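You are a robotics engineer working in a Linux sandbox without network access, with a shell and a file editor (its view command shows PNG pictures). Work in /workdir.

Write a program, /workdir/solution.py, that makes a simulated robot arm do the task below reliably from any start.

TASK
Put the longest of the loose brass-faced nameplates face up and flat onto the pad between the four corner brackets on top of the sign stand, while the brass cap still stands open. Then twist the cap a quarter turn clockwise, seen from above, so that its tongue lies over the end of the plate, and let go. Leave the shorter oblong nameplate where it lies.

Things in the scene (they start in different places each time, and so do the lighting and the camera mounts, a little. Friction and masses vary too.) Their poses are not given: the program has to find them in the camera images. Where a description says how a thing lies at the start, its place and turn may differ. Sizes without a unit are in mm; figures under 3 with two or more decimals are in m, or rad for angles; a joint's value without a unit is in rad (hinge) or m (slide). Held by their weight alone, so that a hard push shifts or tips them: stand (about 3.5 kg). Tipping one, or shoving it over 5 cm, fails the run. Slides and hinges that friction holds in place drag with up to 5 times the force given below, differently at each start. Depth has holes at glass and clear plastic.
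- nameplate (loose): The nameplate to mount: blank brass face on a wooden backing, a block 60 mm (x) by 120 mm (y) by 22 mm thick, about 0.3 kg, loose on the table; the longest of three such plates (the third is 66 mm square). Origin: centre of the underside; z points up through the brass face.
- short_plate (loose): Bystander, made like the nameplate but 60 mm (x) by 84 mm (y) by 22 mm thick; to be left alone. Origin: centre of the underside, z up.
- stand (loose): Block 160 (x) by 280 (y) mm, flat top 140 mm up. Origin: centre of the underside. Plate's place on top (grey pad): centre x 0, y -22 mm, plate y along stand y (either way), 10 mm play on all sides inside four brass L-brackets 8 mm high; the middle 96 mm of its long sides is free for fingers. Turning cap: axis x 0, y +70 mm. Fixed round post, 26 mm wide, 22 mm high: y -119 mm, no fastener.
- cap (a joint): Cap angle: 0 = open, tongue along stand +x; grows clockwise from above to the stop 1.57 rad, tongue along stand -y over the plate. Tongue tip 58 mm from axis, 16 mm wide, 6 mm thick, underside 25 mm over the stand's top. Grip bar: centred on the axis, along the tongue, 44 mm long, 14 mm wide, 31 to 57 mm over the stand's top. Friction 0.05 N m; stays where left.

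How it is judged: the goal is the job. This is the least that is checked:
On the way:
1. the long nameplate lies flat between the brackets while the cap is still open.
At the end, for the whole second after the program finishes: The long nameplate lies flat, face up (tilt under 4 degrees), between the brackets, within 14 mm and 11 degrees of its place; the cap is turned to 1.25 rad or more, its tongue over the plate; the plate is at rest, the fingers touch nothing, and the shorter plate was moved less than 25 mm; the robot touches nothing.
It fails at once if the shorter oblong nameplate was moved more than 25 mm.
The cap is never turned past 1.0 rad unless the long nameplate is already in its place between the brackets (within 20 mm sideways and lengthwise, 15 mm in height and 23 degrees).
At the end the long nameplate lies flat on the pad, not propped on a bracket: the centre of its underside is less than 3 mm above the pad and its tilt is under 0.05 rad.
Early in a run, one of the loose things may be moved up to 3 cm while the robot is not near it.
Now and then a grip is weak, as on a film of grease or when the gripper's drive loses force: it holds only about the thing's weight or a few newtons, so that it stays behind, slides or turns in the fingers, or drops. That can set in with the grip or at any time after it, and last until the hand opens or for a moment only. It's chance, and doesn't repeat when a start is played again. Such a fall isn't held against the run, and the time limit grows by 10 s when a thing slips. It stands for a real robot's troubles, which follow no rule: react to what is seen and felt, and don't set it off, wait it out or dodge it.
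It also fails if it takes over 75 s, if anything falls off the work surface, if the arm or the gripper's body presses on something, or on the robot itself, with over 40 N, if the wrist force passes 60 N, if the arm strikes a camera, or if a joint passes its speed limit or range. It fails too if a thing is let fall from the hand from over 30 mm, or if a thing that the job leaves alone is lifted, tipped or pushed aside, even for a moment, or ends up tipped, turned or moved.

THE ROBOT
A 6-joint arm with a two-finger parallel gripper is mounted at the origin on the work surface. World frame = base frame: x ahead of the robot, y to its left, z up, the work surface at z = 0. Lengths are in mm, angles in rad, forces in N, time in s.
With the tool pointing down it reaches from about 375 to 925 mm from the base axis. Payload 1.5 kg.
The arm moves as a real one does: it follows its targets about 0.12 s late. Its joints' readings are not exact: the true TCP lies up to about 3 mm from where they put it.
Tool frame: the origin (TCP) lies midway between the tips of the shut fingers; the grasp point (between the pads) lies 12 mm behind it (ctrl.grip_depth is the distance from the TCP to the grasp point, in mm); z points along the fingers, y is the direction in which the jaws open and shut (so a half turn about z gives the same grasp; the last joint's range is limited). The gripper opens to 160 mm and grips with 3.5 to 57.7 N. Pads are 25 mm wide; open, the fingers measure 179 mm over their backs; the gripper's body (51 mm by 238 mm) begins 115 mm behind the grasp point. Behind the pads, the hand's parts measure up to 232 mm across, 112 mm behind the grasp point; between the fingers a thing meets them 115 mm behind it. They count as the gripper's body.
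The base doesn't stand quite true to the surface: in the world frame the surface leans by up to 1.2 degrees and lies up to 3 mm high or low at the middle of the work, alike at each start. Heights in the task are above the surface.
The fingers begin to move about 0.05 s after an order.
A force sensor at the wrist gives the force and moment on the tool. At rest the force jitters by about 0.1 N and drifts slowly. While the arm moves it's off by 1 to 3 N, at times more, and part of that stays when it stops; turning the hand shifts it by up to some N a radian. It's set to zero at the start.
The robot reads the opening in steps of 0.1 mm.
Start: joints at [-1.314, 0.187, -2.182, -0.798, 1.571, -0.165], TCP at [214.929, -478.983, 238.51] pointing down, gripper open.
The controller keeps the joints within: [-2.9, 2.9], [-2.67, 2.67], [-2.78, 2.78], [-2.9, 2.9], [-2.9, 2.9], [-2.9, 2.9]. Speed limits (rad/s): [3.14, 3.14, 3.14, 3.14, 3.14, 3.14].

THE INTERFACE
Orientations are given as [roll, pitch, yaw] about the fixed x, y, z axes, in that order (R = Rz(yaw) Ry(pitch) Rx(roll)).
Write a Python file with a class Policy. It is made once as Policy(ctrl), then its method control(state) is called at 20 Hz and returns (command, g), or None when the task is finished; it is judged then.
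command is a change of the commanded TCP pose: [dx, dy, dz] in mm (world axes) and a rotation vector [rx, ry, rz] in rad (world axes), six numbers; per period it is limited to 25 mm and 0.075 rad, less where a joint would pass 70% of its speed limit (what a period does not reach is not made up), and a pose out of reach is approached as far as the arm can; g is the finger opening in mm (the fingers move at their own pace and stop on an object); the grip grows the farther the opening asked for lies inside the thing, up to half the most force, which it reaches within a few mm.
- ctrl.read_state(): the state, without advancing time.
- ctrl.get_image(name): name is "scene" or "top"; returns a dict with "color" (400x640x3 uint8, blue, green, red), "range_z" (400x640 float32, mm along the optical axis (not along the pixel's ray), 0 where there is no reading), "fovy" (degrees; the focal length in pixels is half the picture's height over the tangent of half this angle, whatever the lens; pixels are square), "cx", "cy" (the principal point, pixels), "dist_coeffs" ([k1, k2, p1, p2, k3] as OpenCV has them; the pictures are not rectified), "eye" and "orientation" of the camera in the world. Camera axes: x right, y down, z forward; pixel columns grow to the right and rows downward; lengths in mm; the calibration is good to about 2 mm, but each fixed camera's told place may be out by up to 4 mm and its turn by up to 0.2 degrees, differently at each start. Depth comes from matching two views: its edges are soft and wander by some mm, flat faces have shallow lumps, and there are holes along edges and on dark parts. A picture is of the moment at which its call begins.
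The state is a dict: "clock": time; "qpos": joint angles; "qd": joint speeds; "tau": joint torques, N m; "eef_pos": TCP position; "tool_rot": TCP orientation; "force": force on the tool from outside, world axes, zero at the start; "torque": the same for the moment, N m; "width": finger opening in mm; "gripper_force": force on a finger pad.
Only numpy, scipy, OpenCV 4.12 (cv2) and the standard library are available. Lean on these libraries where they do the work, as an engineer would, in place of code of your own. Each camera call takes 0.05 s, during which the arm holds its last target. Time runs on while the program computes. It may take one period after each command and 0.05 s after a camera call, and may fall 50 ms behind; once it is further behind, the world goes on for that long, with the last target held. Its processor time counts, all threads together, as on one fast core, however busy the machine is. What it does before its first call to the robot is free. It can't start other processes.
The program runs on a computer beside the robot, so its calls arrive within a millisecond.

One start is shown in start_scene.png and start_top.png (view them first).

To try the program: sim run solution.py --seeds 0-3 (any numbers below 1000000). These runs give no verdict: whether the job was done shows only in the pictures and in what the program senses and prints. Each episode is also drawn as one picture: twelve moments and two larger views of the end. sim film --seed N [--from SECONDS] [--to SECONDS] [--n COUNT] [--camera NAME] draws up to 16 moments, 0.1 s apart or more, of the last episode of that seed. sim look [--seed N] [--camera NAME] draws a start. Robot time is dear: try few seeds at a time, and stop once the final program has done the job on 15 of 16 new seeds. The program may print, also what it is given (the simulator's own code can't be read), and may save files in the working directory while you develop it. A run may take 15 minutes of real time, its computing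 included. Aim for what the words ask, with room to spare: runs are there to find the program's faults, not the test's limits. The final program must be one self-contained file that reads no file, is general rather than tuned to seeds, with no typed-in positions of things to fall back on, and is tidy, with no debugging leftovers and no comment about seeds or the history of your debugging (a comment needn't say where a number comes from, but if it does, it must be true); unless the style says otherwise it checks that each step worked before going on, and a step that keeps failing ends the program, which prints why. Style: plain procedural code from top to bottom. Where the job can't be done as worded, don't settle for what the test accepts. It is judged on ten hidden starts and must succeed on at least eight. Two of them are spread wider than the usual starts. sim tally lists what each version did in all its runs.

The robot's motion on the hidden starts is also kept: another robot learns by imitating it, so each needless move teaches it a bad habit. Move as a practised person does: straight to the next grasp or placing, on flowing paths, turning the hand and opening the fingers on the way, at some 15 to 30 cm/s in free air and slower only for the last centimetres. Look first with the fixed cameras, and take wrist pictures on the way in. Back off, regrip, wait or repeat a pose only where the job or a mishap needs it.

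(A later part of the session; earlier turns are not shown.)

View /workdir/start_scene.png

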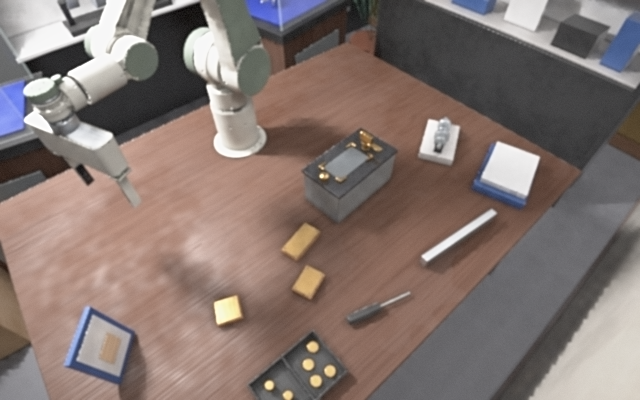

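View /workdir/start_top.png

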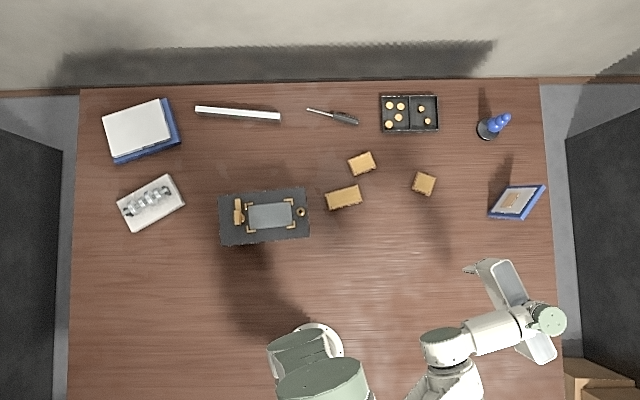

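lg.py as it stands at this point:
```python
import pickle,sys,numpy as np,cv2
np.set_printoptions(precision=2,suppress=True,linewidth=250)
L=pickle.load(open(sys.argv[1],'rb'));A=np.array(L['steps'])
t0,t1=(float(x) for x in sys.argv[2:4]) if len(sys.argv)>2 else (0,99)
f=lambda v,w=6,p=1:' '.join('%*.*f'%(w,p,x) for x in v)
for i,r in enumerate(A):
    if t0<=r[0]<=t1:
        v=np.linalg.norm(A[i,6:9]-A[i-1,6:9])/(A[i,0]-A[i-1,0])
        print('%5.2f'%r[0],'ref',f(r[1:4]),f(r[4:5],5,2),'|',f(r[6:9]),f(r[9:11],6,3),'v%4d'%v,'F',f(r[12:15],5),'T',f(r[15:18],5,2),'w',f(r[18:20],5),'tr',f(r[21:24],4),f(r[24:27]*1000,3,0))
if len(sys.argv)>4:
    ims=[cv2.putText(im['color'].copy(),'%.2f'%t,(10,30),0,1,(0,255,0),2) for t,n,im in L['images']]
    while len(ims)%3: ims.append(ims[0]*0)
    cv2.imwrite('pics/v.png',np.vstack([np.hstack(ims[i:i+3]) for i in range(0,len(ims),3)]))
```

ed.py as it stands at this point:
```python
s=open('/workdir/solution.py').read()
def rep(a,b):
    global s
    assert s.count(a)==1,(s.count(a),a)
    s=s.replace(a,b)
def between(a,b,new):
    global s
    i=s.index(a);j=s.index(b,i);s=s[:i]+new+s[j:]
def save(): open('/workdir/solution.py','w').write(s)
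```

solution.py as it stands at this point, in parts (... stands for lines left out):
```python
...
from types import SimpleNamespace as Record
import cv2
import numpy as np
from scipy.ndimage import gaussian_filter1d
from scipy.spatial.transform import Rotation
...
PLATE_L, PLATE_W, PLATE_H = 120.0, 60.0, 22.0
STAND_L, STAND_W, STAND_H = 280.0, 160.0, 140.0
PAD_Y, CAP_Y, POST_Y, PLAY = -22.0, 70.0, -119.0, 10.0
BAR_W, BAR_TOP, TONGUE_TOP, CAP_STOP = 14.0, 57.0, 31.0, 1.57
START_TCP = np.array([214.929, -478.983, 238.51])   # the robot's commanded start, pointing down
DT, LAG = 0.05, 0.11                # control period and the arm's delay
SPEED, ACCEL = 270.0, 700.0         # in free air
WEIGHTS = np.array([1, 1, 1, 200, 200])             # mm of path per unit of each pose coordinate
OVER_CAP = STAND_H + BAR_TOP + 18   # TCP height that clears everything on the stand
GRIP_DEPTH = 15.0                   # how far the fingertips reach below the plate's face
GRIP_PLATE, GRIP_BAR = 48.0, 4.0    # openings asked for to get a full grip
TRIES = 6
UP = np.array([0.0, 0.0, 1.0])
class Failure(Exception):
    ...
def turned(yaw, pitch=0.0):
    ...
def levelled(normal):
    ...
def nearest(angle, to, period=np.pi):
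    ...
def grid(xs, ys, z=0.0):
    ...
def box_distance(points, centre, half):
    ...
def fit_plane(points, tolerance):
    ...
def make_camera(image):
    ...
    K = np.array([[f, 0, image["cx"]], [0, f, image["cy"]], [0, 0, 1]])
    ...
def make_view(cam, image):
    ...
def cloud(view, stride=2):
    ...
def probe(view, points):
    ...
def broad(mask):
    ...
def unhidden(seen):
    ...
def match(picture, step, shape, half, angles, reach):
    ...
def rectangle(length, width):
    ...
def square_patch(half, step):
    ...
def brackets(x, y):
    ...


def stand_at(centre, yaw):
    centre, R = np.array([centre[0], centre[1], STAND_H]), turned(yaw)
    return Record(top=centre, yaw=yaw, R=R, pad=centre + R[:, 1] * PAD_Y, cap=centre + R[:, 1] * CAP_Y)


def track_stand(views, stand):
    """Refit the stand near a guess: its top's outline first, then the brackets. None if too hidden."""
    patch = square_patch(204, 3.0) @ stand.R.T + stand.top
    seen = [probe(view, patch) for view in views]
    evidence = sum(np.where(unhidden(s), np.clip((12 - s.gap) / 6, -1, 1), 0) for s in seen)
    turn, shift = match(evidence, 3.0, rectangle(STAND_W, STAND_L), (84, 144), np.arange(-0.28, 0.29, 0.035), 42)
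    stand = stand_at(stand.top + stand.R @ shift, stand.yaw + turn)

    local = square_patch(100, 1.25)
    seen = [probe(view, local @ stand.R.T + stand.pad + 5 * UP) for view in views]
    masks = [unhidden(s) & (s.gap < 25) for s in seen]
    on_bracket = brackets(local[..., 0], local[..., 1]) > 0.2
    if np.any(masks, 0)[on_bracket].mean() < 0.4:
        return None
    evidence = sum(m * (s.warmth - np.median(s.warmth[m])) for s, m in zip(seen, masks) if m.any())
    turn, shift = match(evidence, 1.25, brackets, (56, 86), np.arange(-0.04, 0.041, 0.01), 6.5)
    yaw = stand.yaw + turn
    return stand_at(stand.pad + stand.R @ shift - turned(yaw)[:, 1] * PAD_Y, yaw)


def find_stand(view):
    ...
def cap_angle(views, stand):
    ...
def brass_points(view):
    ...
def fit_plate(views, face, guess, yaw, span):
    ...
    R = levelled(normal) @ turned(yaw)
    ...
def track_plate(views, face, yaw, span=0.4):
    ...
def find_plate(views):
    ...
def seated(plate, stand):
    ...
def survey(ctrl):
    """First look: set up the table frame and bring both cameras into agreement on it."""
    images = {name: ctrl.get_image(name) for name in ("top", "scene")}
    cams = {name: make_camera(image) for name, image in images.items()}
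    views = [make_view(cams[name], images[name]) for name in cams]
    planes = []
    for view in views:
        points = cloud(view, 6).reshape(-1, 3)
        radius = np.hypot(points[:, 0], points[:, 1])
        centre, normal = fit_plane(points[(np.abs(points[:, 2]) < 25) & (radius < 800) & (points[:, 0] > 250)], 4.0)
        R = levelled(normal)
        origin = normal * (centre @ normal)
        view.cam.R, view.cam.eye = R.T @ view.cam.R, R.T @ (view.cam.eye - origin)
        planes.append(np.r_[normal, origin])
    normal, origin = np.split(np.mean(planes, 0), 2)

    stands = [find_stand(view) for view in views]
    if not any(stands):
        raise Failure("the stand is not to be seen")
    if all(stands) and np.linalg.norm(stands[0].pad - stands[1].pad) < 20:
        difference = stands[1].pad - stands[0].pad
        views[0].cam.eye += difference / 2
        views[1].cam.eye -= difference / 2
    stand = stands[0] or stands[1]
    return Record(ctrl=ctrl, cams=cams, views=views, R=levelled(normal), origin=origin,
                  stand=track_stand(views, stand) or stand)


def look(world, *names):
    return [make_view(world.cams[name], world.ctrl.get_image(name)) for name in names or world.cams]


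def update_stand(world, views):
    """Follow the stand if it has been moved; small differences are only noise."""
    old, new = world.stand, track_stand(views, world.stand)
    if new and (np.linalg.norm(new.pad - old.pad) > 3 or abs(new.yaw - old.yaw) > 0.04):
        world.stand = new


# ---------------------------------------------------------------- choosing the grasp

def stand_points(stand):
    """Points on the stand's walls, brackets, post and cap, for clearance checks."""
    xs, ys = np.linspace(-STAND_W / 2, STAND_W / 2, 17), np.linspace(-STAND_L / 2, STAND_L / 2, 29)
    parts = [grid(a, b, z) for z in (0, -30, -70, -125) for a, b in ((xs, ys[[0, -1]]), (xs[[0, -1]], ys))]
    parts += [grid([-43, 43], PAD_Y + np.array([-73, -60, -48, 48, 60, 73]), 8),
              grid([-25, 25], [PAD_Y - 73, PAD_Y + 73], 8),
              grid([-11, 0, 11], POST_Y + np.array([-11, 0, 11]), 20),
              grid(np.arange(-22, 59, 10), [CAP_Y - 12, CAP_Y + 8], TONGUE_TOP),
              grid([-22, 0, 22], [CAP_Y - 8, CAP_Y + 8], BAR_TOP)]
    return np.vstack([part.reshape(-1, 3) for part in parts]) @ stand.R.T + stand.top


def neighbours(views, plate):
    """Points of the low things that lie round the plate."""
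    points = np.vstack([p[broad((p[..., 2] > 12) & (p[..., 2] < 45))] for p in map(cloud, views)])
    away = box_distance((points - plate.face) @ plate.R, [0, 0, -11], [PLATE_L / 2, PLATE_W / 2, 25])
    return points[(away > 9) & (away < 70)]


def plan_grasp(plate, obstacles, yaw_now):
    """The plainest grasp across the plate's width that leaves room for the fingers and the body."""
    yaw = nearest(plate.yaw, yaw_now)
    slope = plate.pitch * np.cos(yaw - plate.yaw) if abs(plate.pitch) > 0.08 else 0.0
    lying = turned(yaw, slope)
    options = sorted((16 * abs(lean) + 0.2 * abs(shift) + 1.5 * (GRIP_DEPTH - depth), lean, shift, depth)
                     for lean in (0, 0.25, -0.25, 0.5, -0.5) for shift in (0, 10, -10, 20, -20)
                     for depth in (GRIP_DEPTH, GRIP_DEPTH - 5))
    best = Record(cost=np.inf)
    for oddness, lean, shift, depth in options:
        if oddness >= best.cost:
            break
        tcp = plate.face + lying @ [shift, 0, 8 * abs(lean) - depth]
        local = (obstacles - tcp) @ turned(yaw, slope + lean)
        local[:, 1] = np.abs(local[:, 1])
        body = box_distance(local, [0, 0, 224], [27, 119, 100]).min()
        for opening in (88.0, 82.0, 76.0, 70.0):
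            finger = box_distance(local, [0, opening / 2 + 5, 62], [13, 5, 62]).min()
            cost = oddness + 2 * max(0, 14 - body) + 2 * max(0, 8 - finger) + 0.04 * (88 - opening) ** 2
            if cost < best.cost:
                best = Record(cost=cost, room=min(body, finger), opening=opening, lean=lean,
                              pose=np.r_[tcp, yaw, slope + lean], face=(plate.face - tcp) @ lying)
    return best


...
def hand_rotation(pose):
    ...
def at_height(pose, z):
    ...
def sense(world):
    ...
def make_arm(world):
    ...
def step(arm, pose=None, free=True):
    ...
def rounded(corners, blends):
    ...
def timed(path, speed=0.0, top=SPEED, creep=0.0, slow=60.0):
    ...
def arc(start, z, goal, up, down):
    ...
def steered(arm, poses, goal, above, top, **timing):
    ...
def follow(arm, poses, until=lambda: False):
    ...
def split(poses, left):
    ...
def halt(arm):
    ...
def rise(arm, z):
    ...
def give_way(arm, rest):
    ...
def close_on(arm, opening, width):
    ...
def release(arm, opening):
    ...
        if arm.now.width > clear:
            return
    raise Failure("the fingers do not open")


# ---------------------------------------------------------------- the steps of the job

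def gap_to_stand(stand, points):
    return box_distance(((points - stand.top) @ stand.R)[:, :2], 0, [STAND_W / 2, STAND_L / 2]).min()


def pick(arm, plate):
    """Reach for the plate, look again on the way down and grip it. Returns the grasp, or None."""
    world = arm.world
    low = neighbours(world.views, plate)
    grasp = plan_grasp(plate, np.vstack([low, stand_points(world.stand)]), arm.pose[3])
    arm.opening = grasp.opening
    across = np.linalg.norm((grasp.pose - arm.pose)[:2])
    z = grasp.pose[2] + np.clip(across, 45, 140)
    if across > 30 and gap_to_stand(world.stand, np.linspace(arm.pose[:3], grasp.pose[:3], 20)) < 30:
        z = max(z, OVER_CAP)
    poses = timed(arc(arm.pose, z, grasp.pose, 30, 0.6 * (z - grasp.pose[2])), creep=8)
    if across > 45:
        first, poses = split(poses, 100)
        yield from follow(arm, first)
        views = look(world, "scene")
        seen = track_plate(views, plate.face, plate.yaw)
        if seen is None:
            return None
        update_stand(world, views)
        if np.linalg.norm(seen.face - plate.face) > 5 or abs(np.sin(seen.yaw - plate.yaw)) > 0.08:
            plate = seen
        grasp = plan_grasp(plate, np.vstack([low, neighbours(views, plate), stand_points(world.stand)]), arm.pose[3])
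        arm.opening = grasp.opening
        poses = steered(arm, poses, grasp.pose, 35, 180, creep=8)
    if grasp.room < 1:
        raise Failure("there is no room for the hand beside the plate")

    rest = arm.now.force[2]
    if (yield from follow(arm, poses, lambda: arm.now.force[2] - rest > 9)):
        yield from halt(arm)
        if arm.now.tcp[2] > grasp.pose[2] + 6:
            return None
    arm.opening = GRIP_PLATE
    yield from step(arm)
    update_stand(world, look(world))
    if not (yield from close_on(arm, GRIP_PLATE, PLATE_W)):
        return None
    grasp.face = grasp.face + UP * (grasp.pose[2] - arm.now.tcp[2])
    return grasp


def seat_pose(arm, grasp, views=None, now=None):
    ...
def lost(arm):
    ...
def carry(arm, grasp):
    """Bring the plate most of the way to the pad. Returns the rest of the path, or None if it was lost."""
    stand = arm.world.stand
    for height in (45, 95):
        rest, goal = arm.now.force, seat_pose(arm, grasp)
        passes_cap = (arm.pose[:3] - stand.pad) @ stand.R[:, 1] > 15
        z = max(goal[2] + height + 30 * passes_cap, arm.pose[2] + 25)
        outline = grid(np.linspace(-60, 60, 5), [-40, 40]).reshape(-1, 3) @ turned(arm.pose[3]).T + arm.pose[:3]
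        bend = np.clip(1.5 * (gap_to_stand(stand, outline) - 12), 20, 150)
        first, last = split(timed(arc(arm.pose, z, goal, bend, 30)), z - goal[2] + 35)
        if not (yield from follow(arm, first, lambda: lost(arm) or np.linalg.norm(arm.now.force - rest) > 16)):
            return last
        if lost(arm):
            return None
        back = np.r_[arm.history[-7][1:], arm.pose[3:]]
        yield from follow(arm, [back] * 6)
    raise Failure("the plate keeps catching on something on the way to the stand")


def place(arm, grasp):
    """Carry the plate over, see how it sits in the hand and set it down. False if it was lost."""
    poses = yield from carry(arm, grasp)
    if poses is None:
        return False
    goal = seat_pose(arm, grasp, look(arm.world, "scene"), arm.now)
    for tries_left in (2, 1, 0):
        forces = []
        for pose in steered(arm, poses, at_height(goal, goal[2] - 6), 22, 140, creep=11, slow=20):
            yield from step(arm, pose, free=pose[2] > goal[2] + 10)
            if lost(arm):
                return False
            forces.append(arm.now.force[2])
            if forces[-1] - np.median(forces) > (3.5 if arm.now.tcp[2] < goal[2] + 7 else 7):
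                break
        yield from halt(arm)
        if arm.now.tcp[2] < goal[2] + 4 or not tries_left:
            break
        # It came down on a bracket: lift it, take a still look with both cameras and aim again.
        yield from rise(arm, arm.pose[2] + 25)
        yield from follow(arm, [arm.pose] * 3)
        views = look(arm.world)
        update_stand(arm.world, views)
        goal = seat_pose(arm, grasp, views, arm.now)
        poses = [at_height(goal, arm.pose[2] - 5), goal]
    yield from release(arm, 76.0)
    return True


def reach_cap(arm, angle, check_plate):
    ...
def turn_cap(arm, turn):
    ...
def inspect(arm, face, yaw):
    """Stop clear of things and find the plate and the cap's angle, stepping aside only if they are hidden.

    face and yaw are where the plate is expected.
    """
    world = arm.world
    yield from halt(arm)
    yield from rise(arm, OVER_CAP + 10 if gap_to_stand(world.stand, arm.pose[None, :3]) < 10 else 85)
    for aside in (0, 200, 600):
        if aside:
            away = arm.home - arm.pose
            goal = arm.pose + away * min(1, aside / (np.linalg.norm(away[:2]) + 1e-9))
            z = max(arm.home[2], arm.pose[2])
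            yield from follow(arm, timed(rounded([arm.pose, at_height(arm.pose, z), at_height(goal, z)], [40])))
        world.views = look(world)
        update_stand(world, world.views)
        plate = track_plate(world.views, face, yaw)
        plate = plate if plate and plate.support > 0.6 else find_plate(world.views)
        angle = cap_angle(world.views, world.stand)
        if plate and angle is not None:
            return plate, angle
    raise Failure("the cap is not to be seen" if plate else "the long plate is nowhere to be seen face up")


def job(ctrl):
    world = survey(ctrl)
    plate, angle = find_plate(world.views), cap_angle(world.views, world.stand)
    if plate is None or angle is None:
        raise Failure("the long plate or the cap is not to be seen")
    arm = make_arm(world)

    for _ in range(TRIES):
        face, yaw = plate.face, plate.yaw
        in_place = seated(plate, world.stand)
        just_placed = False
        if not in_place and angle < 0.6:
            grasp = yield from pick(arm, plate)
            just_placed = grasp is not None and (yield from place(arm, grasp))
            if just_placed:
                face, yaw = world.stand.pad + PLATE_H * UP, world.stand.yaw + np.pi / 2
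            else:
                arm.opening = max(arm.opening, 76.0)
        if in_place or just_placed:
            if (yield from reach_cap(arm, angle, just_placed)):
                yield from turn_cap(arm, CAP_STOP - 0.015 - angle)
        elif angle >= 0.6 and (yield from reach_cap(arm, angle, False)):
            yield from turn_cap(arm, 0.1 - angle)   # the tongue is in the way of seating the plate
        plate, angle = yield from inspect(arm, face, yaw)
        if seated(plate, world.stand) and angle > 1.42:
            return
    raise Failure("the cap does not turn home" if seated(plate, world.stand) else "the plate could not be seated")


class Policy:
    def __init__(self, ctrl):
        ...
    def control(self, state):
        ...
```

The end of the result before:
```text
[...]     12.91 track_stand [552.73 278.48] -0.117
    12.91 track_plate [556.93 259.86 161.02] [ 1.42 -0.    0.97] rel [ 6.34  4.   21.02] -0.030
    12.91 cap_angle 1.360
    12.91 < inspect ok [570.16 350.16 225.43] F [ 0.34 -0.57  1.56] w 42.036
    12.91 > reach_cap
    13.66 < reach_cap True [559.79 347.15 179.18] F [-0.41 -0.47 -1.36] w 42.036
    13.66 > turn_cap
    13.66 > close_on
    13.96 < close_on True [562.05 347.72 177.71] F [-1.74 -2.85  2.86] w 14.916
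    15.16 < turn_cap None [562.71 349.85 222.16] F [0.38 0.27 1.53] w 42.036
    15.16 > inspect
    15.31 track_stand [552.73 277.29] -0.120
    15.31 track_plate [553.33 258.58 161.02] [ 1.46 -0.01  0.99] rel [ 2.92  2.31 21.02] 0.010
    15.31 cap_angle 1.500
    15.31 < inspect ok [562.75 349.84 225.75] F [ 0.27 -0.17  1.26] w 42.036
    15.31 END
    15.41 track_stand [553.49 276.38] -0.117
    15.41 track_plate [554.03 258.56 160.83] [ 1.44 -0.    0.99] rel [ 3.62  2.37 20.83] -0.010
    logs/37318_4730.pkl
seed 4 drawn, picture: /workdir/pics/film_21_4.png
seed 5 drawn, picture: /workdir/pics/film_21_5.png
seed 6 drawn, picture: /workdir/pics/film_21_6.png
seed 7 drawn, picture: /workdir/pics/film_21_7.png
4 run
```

```bash
cd /workdir; python3 lg.py logs/37318_4730.pkl 10.2 12.4 1 | cut -c1-140;  python3 lg.py logs/37318_4730.pkl 6.1 7.2 | cut -c1-140
```

View /workdir/pics/v.png

```text
10.21 ref  568.0  348.9  177.9 -0.34 |  567.9  348.7  190.0 -0.340 -0.000 v 163 F  -0.7   0.6  -1.2 T  0.02  0.02  0.00 w  42.0   0.0 tr -0.
10.26 ref  568.0  348.9  177.0 -0.34 |  566.8  348.0  183.6 -0.339  0.003 v 131 F  -0.7   0.5  -1.8 T  0.01  0.03 -0.00 w  42.0   0.0 tr -0.
10.31 ref  568.0  348.9  177.0 -0.34 |  566.7  348.0  179.6 -0.338  0.003 v  80 F  -0.7   0.4  -1.2 T  0.00  0.02 -0.00 w  42.0   0.0 tr -0.
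10.36 ref  568.0  348.9  177.0 -0.34 |  567.1  348.2  177.4 -0.338  0.002 v  44 F  -0.5   0.2  -0.9 T  0.03  0.02  0.01 w  42.0   0.0 tr -0.
10.41 ref  568.0  348.9  177.0 -0.34 |  567.5  348.3  176.5 -0.338  0.001 v  20 F  -0.4   0.2  -0.6 T  0.03  0.01  0.01 w  37.6   0.0 tr -0.
10.46 ref  568.0  348.9  177.0 -0.34 |  568.0  348.5  176.7 -0.337  0.000 v  10 F  -0.2   0.3  -0.3 T  0.02  0.00  0.01 w  29.5   0.0 tr -0.
10.51 ref  568.0  348.9  177.0 -0.34 |  568.4  348.8  177.3 -0.337 -0.001 v  16 F  -0.4   0.3   0.4 T  0.04  0.01  0.01 w  20.0   0.0 tr -0.
10.56 ref  568.0  348.9  177.0 -0.34 |  568.4  350.7  177.6 -0.336  0.001 v  38 F  -0.5   3.7   2.7 T  0.57  0.49  0.10 w  13.9  28.6 tr -0.
10.61 ref  568.0  348.9  177.0 -0.34 |  568.2  350.6  177.6 -0.335  0.000 v   5 F   1.3   4.1  -1.2 T  0.80 -0.19  0.11 w  13.9  28.6 tr -0.
10.66 ref  568.0  349.0  177.0 -0.35 |  568.2  350.6  177.6 -0.335  0.001 v   0 F   1.0   4.1  -0.7 T  0.89 -0.12  0.13 w  13.9  28.6 tr -0.
10.71 ref  568.1  349.0  177.0 -0.38 |  568.2  350.6  177.6 -0.337  0.000 v   0 F   0.7   4.4  -0.6 T  0.92 -0.16  0.18 w  13.9  28.6 tr -0.
10.76 ref  568.1  349.1  177.0 -0.41 |  568.2  350.6  177.6 -0.343  0.000 v   0 F   0.4   4.5  -0.4 T  1.00 -0.06  0.20 w  13.9  28.6 tr -0.
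10.81 ref  568.1  349.2  177.0 -0.45 |  568.2  350.6  177.6 -0.357  0.000 v   0 F   0.2   5.0  -0.4 T  1.09 -0.08  0.23 w  13.9  28.6 tr -0.
10.86 ref  568.1  349.2  177.0 -0.49 |  568.2  350.6  177.6 -0.377  0.000 v   0 F   0.5   5.0  -0.3 T  1.10 -0.10  0.23 w  13.9  28.6 tr -0.
10.91 ref  568.1  349.3  177.0 -0.55 |  568.2  350.6  177.6 -0.407  0.000 v   0 F   0.6   5.4  -0.6 T  1.10 -0.07  0.23 w  13.9  28.6 tr -0.
10.96 ref  568.2  349.4  177.0 -0.62 |  568.2  350.6  177.6 -0.444  0.000 v   0 F   1.0   5.3  -1.3 T  1.10 -0.08  0.24 w  13.9  28.6 tr -0.
11.01 ref  568.2  349.5  177.0 -0.68 |  568.2  350.6  177.6 -0.491  0.001 v   0 F   1.3   5.1  -0.2 T  1.06 -0.05  0.24 w  13.9  28.6 tr -0.
11.06 ref  568.2  349.6  177.0 -0.75 |  568.2  350.6  177.6 -0.546  0.001 v   0 F   0.6   5.0   0.4 T  1.01 -0.01  0.23 w  13.9  28.6 tr -0.
11.11 ref  568.2  349.7  177.0 -0.82 |  568.2  350.6  177.6 -0.607  0.001 v   0 F   0.4   4.4  -0.0 T  0.96  0.04  0.23 w  13.9  28.6 tr -0.
11.16 ref  568.3  349.7  177.0 -0.89 |  568.2  350.6  177.6 -0.671  0.001 v   0 F   0.2   4.1   1.1 T  0.92  0.07  0.24 w  13.9  28.6 tr -0.
11.21 ref  568.3  349.7  177.0 -0.96 |  568.2  350.6  177.6 -0.738  0.001 v   0 F  -0.7   3.9   1.7 T  0.87  0.16  0.24 w  13.9  28.6 tr -0.
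11.26 ref  568.3  349.7  177.0 -1.02 |  568.2  350.6  177.6 -0.804  0.001 v   0 F  -0.4   3.2   2.4 T  0.82  0.20  0.23 w  13.9  28.6 tr -0.
11.31 ref  568.3  349.7  177.0 -1.09 |  568.2  350.6  177.6 -0.872  0.002 v   0 F  -0.5   2.9   2.2 T  0.79  0.23  0.24 w  13.9  28.6 tr -0.
11.36 ref  568.3  349.7  177.0 -1.16 |  568.2  350.6  177.6 -0.939  0.002 v   0 F  -0.4   3.6   2.0 T  0.82  0.22  0.23 w  13.9  28.6 tr -0.
11.41 ref  568.3  349.7  177.0 -1.23 |  568.2  350.6  177.6 -1.007  0.002 v   0 F  -0.7   3.1   1.5 T  0.81  0.23  0.22 w  13.9  28.6 tr -0.
11.46 ref  568.3  349.7  177.0 -1.29 |  568.2  350.7  177.6 -1.074  0.002 v   0 F   0.0   3.3   1.6 T  0.82  0.19  0.23 w  13.9  28.6 tr -0.
11.51 ref  568.3  349.7  177.0 -1.36 |  568.2  350.7  177.6 -1.142  0.002 v   0 F  -0.5   3.4   1.5 T  0.83  0.21  0.23 w  13.9  28.6 tr -0.
11.56 ref  568.3  349.7  177.0 -1.43 |  568.2  350.7  177.6 -1.210  0.003 v   0 F  -0.6   2.9   1.8 T  0.82  0.20  0.24 w  13.9  28.6 tr -0.
11.61 ref  568.3  349.7  177.0 -1.49 |  568.2  350.7  177.6 -1.277  0.003 v   0 F   0.1   2.8   2.2 T  0.85  0.18  0.23 w  13.9  28.6 tr -0.
11.66 ref  568.3  349.7  177.0 -1.54 |  568.2  350.7  177.6 -1.345  0.003 v   0 F  -0.2   3.5   1.7 T  0.85  0.17  0.22 w  13.9  28.6 tr -0.
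11.71 ref  568.3  349.7  177.0 -1.59 |  568.2  350.7  177.6 -1.410  0.003 v   0 F  -0.4   3.3   2.0 T  0.85  0.15  0.22 w  13.9  28.6 tr -0.
11.76 ref  568.3  349.7  177.0 -1.63 |  568.2  350.7  177.6 -1.471  0.003 v   0 F  -0.2   2.8   1.9 T  0.87  0.14  0.21 w  13.9  28.6 tr -0.
11.81 ref  568.3  349.7  177.0 -1.65 |  568.2  350.7  177.6 -1.525  0.003 v   0 F  -0.3   3.0   1.2 T  0.88  0.14  0.23 w  13.9  28.6 tr -0.
11.86 ref  568.3  349.7  177.0 -1.68 |  568.2  350.7  177.6 -1.572  0.004 v   0 F  -0.3   3.4   1.7 T  0.86  0.13  0.21 w  13.9  28.6 tr -0.
11.91 ref  568.3  349.8  177.0 -1.69 |  568.2  350.7  177.6 -1.610  0.004 v   0 F  -0.2   3.4   1.9 T  0.86  0.12  0.20 w  13.9  28.6 tr -0.
11.96 ref  568.3  349.8  177.0 -1.71 |  568.2  350.7  177.6 -1.640  0.004 v   0 F   0.2   3.4   1.5 T  0.89  0.12  0.22 w  13.9  28.6 tr -0.
12.01 ref  568.3  349.8  177.0 -1.71 |  568.2  350.7  177.6 -1.665  0.004 v   0 F   0.2   3.0   1.5 T  0.88  0.12  0.21 w  13.9  28.6 tr -0.
12.06 ref  568.3  349.8  177.0 -1.71 |  568.2  350.7  177.6 -1.684  0.004 v   0 F  -0.0   3.1   1.4 T  0.86  0.12  0.21 w  13.9  28.6 tr -0.
12.11 ref  568.3  349.8  177.0 -1.71 |  568.2  350.7  177.6 -1.697  0.004 v   0 F   0.0   3.3   1.8 T  0.89  0.14  0.21 w  13.9  28.6 tr -0.
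12.16 ref  568.3  349.8  177.0 -1.71 |  568.2  350.7  177.6 -1.705  0.004 v   0 F  -0.3   3.1   2.7 T  0.88  0.27  0.21 w  13.9  28.6 tr -0.
12.21 ref  568.3  349.8  177.0 -1.71 |  568.2  350.7  177.6 -1.708  0.003 v   0 F  -1.3   2.8   3.9 T  0.85  0.47  0.20 w  13.9  28.6 tr -0.
12.26 ref  568.3  349.8  178.0 -1.71 |  568.7  348.2  176.9 -1.712 -0.004 v  52 F   0.4  -1.0   0.5 T -0.08 -0.04 -0.00 w  18.3   0.0 tr -0.
12.31 ref  568.3  349.8  180.8 -1.71 |  568.3  347.3  175.7 -1.714 -0.006 v  30 F   0.7  -1.8  -0.8 T -0.15 -0.05 -0.01 w  26.4   0.0 tr -0.
12.36 ref  568.3  349.8  185.6 -1.71 |  567.6  348.2  175.6 -1.713 -0.005 v  24 F  -0.1  -0.2  -0.5 T  0.04  0.01  0.02 w  35.5   0.0 tr -0.
 6.11 ref  530.1  253.3  166.9 -1.74 |  529.2  240.3  186.3 -1.736  0.001 v 147 F   0.3   0.1  -3.5 T  0.10 -0.01 -0.01 w  59.7  28.8 tr  0.
 6.16 ref  530.2  254.1  161.0 -1.74 |  530.1  245.7  181.3 -1.736  0.001 v 146 F   0.5   0.9  -3.1 T  0.15 -0.03  0.01 w  59.7  28.8 tr  0.
 6.21 ref  530.2  254.3  156.7 -1.74 |  530.5  249.6  175.1 -1.737  0.001 v 146 F   0.4   1.3  -3.3 T  0.16 -0.05  0.01 w  59.7  28.8 tr  0.
 6.26 ref  530.2  254.3  154.4 -1.74 |  530.5  252.0  168.2 -1.737  0.000 v 146 F  -0.1   1.4  -4.0 T  0.13  0.00  0.01 w  59.7  28.8 tr  0.
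 6.31 ref  530.2  254.3  153.2 -1.74 |  530.3  253.0  161.8 -1.737 -0.001 v 130 F   0.2   0.7  -4.7 T  0.13 -0.04 -0.01 w  59.7  28.8 tr  0.
 6.36 ref  530.2  254.3  152.2 -1.74 |  529.8  253.0  156.5 -1.738 -0.002 v 107 F  -0.6   0.3  -4.0 T  0.02  0.07 -0.01 w  59.7  28.9 tr  0.
 6.41 ref  530.2  254.3  151.2 -1.74 |  532.2  253.7  156.2 -1.738  0.001 v  51 F   0.0  -0.9   3.1 T -0.09  0.30 -0.02 w  59.7  28.9 tr  0.
 6.46 ref  530.2  254.3  156.2 -1.74 |  533.8  254.3  156.2 -1.739  0.003 v  32 F  -1.8  -1.0   9.8 T -0.21  0.87 -0.03 w  59.7  28.9 tr  0.
 6.51 ref  530.2  254.3  157.1 -1.74 |  534.6  254.5  156.3 -1.739  0.004 v  16 F  -2.9  -1.3  12.9 T -0.31  1.11 -0.04 w  59.7  28.9 tr  0.
 6.56 ref  530.2  254.3  159.4 -1.74 |  534.6  254.5  156.4 -1.739  0.005 v   2 F   2.8   1.2   5.0 T  0.20 -0.38  0.00 w  59.7  28.9 tr  0.
 6.61 ref  530.2  254.3  163.3 -1.74 |  532.9  253.8  156.4 -1.739  0.002 v  37 F   1.4  -0.5   0.5 T -0.02 -0.12  0.00 w  59.7  28.9 tr  0.
 6.66 ref  530.2  254.3  168.7 -1.74 |  530.6  253.4  156.3 -1.738 -0.000 v  46 F   0.3   0.2  -4.1 T  0.05  0.04 -0.00 w  59.7  28.8 tr  0.
 6.71 ref  530.2  254.3  174.2 -1.74 |  528.8  252.8  156.9 -1.739 -0.003 v  41 F  -0.2   0.1  -6.1 T  0.02  0.05 -0.00 w  59.7  28.8 tr  0.
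 6.76 ref  530.2  254.3  178.1 -1.74 |  527.7  252.2  159.6 -1.739 -0.004 v  58 F  -0.5  -1.5  -6.3 T -0.07  0.07 -0.00 w  59.7  28.8 tr  0.
 6.81 ref  530.2  254.3  180.4 -1.74 |  527.9  252.6  164.8 -1.739 -0.003 v 104 F  -0.8  -0.7  -5.5 T  0.02  0.09 -0.00 w  59.7  28.8 tr  0.
 6.86 ref  530.2  254.3  181.2 -1.74 |  529.6  253.2  171.7 -1.738 -0.001 v 142 F   0.2  -0.5  -3.7 T -0.00  0.04 -0.02 w  59.7  28.8 tr  0.
 6.91 ref  530.2  254.3  181.2 -1.74 |  531.6  253.9  178.2 -1.738  0.002 v 138 F   0.3  -0.1  -2.3 T  0.03 -0.05 -0.01 w  59.7  28.8 tr  0.
 6.96 ref  530.2  254.3  181.2 -1.74 |  532.7  254.5  182.5 -1.738  0.004 v  88 F   0.0  -0.4  -1.7 T  0.03 -0.08 -0.00 w  59.7  28.8 tr  0.
 7.01 ref  530.2  254.3  181.2 -1.74 |  532.6  254.5  183.8 -1.738  0.003 v  26 F   0.5   0.1  -2.5 T  0.06 -0.06 -0.02 w  59.7  28.8 tr -0.
 7.16 ref  531.0  254.6  181.0 -1.74 |  530.3  253.8  181.5 -1.738 -0.000 v  22 F  -0.1  -0.2  -4.1 T -0.01  0.01  0.00 w  59.7  28.8 tr -0.
```

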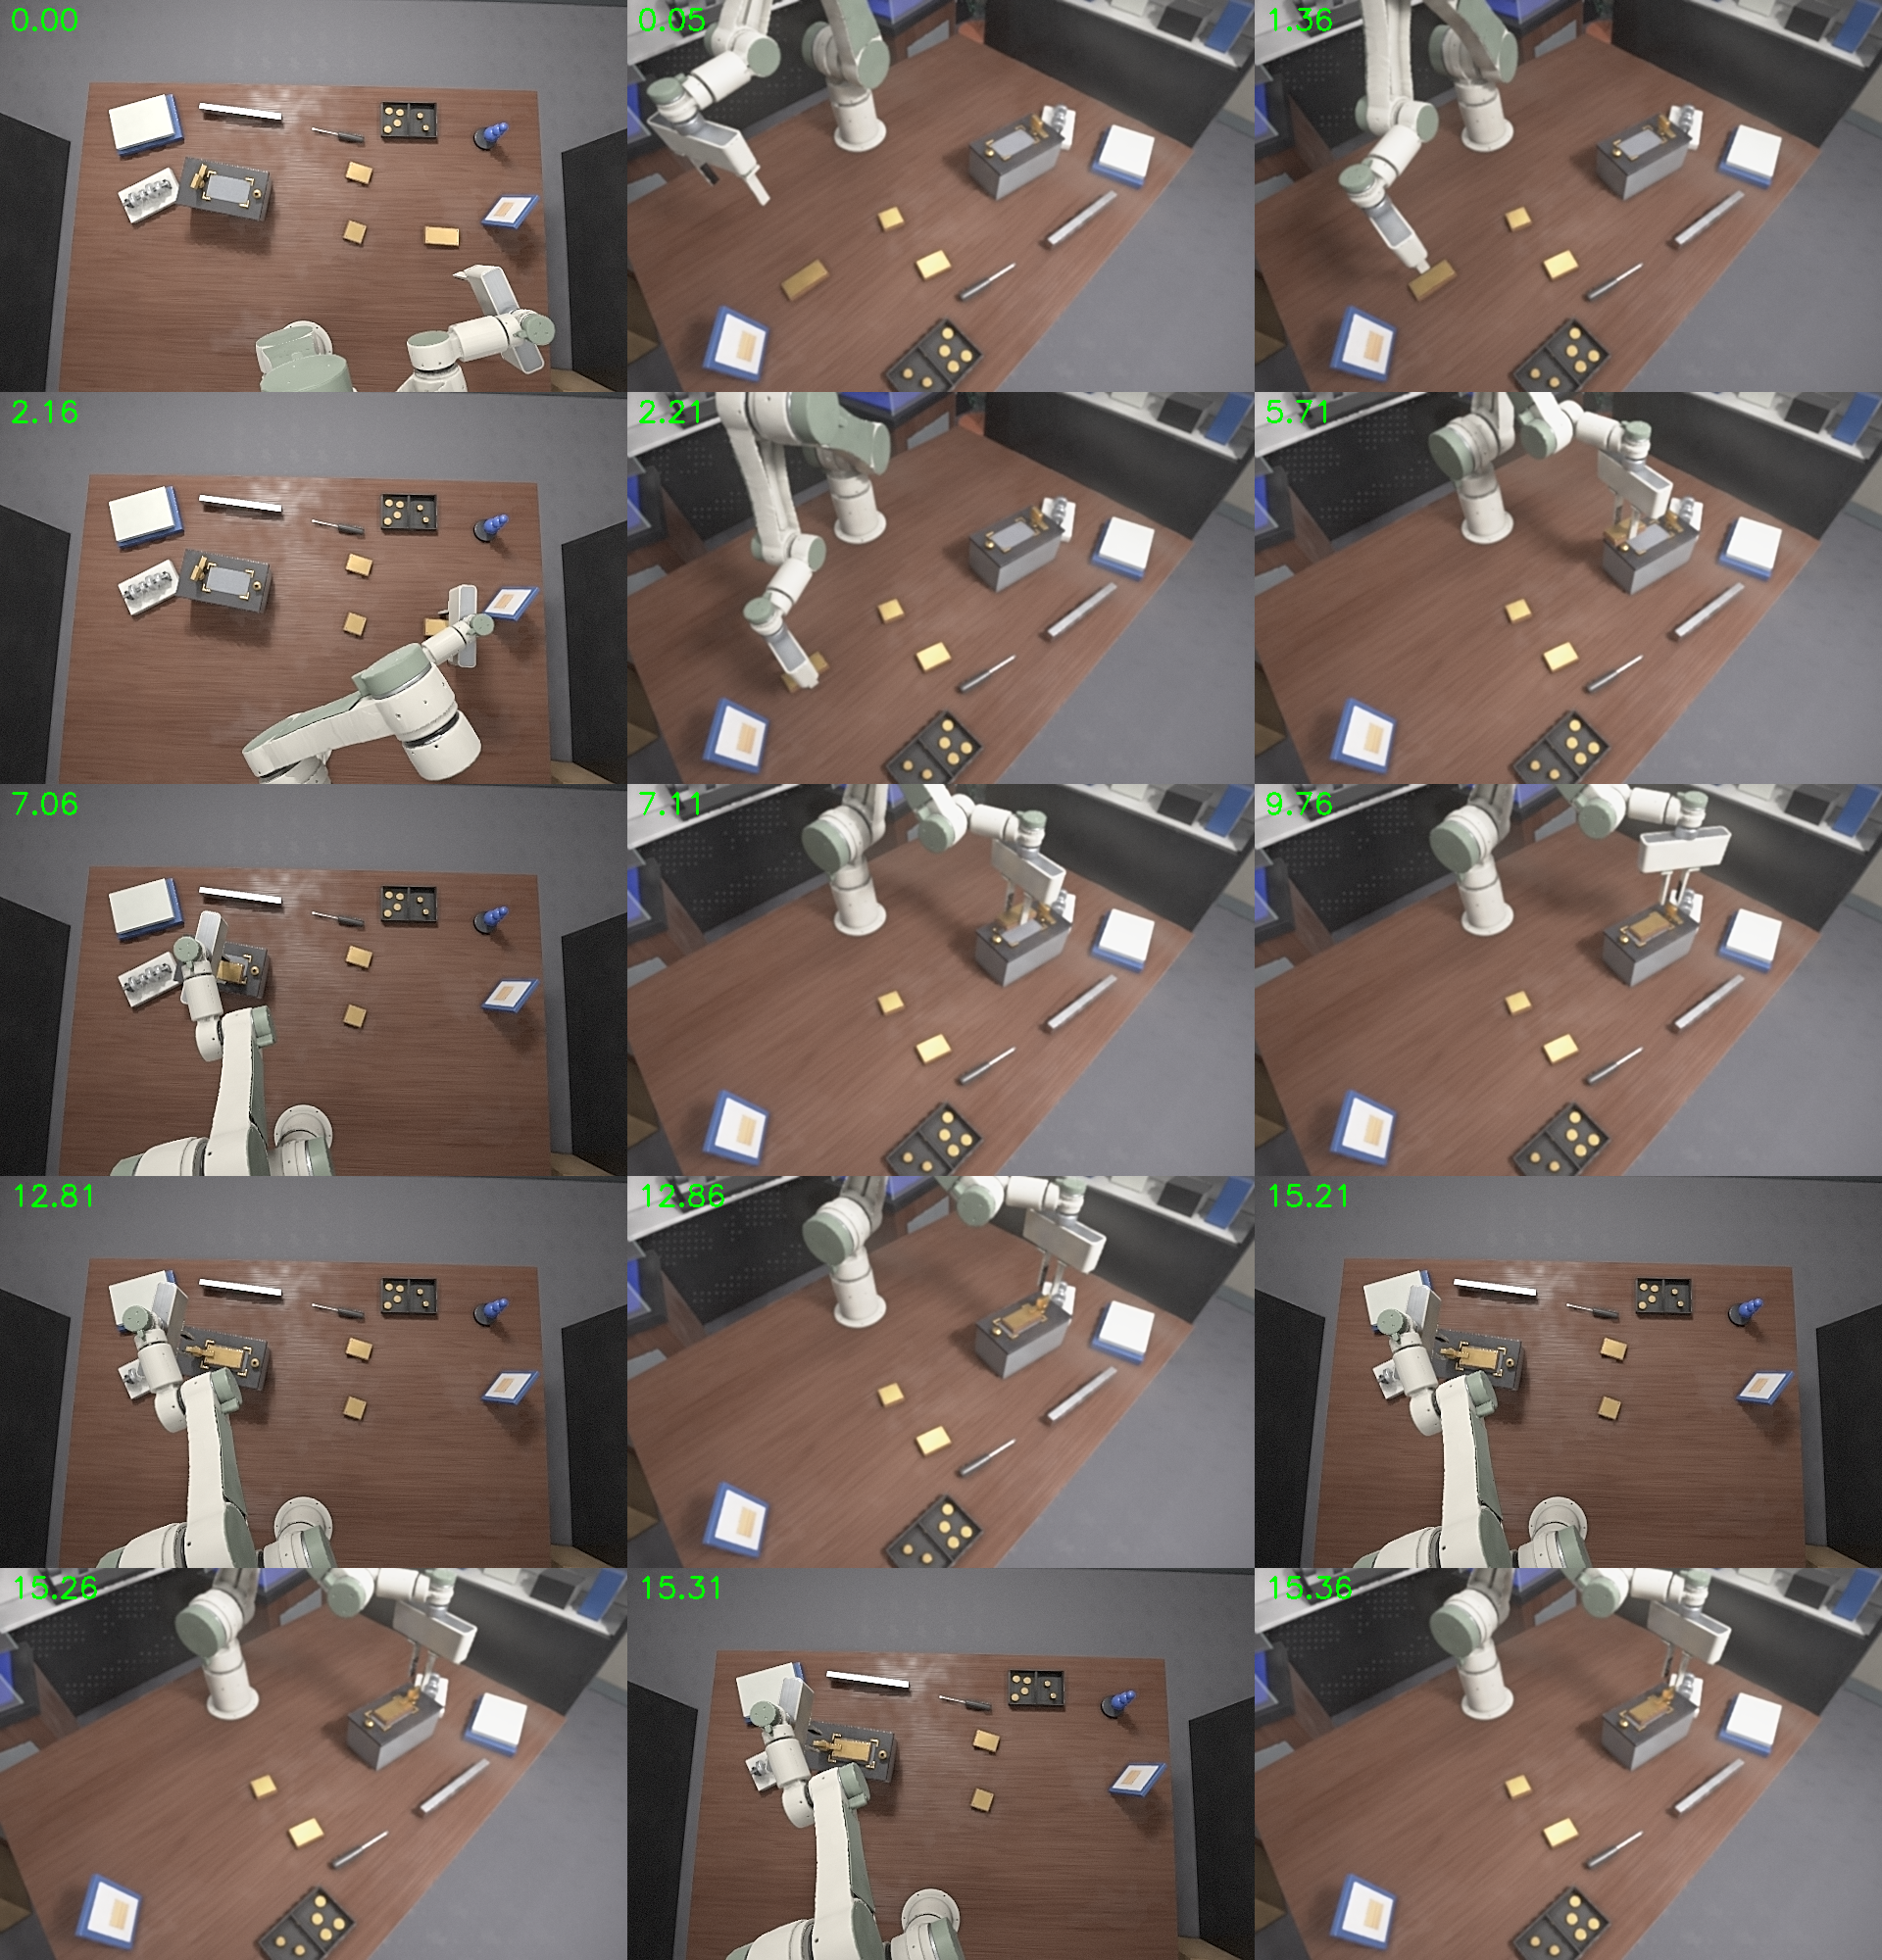

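```bash
cd /workdir; python3 - <<'E'
from ed import *
between("def update_stand","# ---------------------------------------------------------------- choosing",'''def update_stand(world, views, loaded=False):
    """Follow the stand if it has been moved. Small differences are noise, more so with the plate on it."""
    old, new = world.stand, track_stand(views, world.stand)
    if new is None:
        return
    shifted, twisted = (9.0, 0.08) if loaded else (4.0, 0.045)
    yaw = new.yaw if abs(new.yaw - old.yaw) > twisted else old.yaw
    if yaw != old.yaw or np.linalg.norm(new.pad - old.pad) > shifted:
        world.stand = stand_at(new.pad - turned(yaw)[:, 1] * PAD_Y, yaw)


''')
between("def neighbours","def plan_grasp",'''def solid_points(views, low, high):
    """Points between two heights, without the depth fringes round anything higher, such as the hand."""
    found = []
    for points in map(cloud, views):
        z = points[..., 2]
        fringe = cv2.dilate((z > high + 15).astype(np.uint8), np.ones((5, 5))) > 0
        found.append(points[broad((z > low) & (z < high)) & ~fringe])
    return np.vstack(found)


def neighbours(views, plate):
    """Points of the low things that lie round the plate."""
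    points = solid_points(views, 12, 45)
    away = box_distance((points - plate.face) @ plate.R, [0, 0, -11], [PLATE_L / 2, PLATE_W / 2, 25])
    return points[(away > 9) & (away < 70)]


def obstacles(world, plate, *low):
    tall = world.tall[np.linalg.norm((world.tall - plate.face)[:, :2], axis=1) < 220]
    return np.vstack([stand_points(world.stand), tall, *low])


''')
rep("def plan_grasp(plate, obstacles, yaw_now)","def plan_grasp(plate, points, yaw_now)")
rep("local = (obstacles - tcp)","local = (points - tcp)")
rep("np.vstack([low, stand_points(world.stand)])","obstacles(world, plate, low)")
rep("np.vstack([low, neighbours(views, plate), stand_points(world.stand)])","obstacles(world, plate, low, neighbours(views, plate))")
between("    stand = stands[0] or stands[1]","def look",'''    stand = stands[0] or stands[1]
    stand = track_stand(views, stand) or stand
    tall = solid_points(views, 90, 200)
    return Record(ctrl=ctrl, cams=cams, views=views, R=levelled(normal), origin=origin, stand=stand,
                  tall=tall[gap_to_stand(stand, tall) > 20])


''')
between("def gap_to_stand","def pick","")
rep("def track_stand",'''def gap_to_stand(stand, points):
    """Level distance of each point from the stand."""
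    return box_distance(((points - stand.top) @ stand.R)[..., :2], 0, [STAND_W / 2, STAND_L / 2])


def track_stand''')
rep("grasp.pose[:3], 20)) < 30","grasp.pose[:3], 20)).min() < 30")
rep("gap_to_stand(stand, outline) - 12","gap_to_stand(stand, outline).min() - 12")
rep("arm.pose[None, :3]","arm.pose[:3]")
rep("    world = arm.world\n    low =","    world, on_stand = arm.world, plate.face[2] > STAND_H\n    low =")
rep("        update_stand(world, views)\n        if np","        update_stand(world, views, on_stand)\n        if np")
rep("update_stand(world, look(world))","update_stand(world, look(world), on_stand)")
rep("update_stand(world, world.views)","update_stand(world, world.views, loaded=True)")
rep('''    goal = seat_pose(arm, grasp, look(arm.world, "scene"), arm.now)
''','''    views = look(arm.world, "scene")
    update_stand(arm.world, views)
    goal = seat_pose(arm, grasp, views, arm.now)
''')
rep("angle > 1.42","angle > 1.38")
save()
E
cat > st.py <<'E'
import glob,inhand,numpy as np,solution as S
for fn in sorted(glob.glob('logs/*')):
    L,w=inhand.load(fn);A=np.array(L['steps']);print(fn,len(w.tall),w.tall[np.argmin(np.linalg.norm(w.tall[:,:2]-[480,-300],axis=1))])
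    for t,n,im in L['images']:
        r=np.array([np.interp(t,A[:,0],A[:,k]) for k in range(A.shape[1])])
        if n=='scene' and r[8]>170 and 55<r[18]<62 and r[19]>5:
            v=S.make_view(w.cams[n],im);o=[]
            for d in([0,0,0],[20,-20,0]):
                s=S.track_stand([v],S.stand_at(w.stand.top+d,w.stand.yaw));o+=[None if s is None else np.r_[(s.pad-w.stand.pad)[:2],s.yaw-w.stand.yaw]]
            print('   ',t,*o)
E
python3 st.py
```

```text
logs/37318_4730.pkl 2419 [ 442.59 -629.42   98.54]
    5.7083 [22.88  6.29 -0.01] [23.18  6.34  0.  ]
    7.1083 [21.94  8.34  0.  ] [22.26  8.4   0.  ]
logs/37596_3903.pkl 2989 [ 445.25 -623.87  103.3 ]
    5.1417 [ 1.62 -1.25  0.  ] [ 2.02 -0.97  0.  ]
logs/37662_5186.pkl 3092 [ 440.44 -629.74   97.19]
    5.1167 [-0.21 -0.43 -0.01] [-0.47 -0.13 -0.01]
logs/38483_2648.pkl 2665 [ 448.49 -630.87   96.62]
    4.8833 [-0.27  2.2  -0.04] [-0.37  2.33 -0.04]
logs/38565_2113.pkl 2386 [ 451.67 -630.06   97.89]
    5.5083 None None
logs/39089_4871.pkl 2582 [ 441.09 -625.04   99.62]
    5.6667 [-0.47  0.95 -0.04] [-0.16  0.52 -0.04]
logs/39891_3806.pkl 2568 [ 444.27 -633.32  100.86]
    5.0167 [ 1.15 -0.44  0.  ] [ 1.48 -0.41  0.  ]
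logs/41289_5298.pkl 3382 [ 448.31 -632.98   97.04]
    4.8667 [ 0.71 -0.67  0.  ] [ 0.69 -0.73  0.  ]
```

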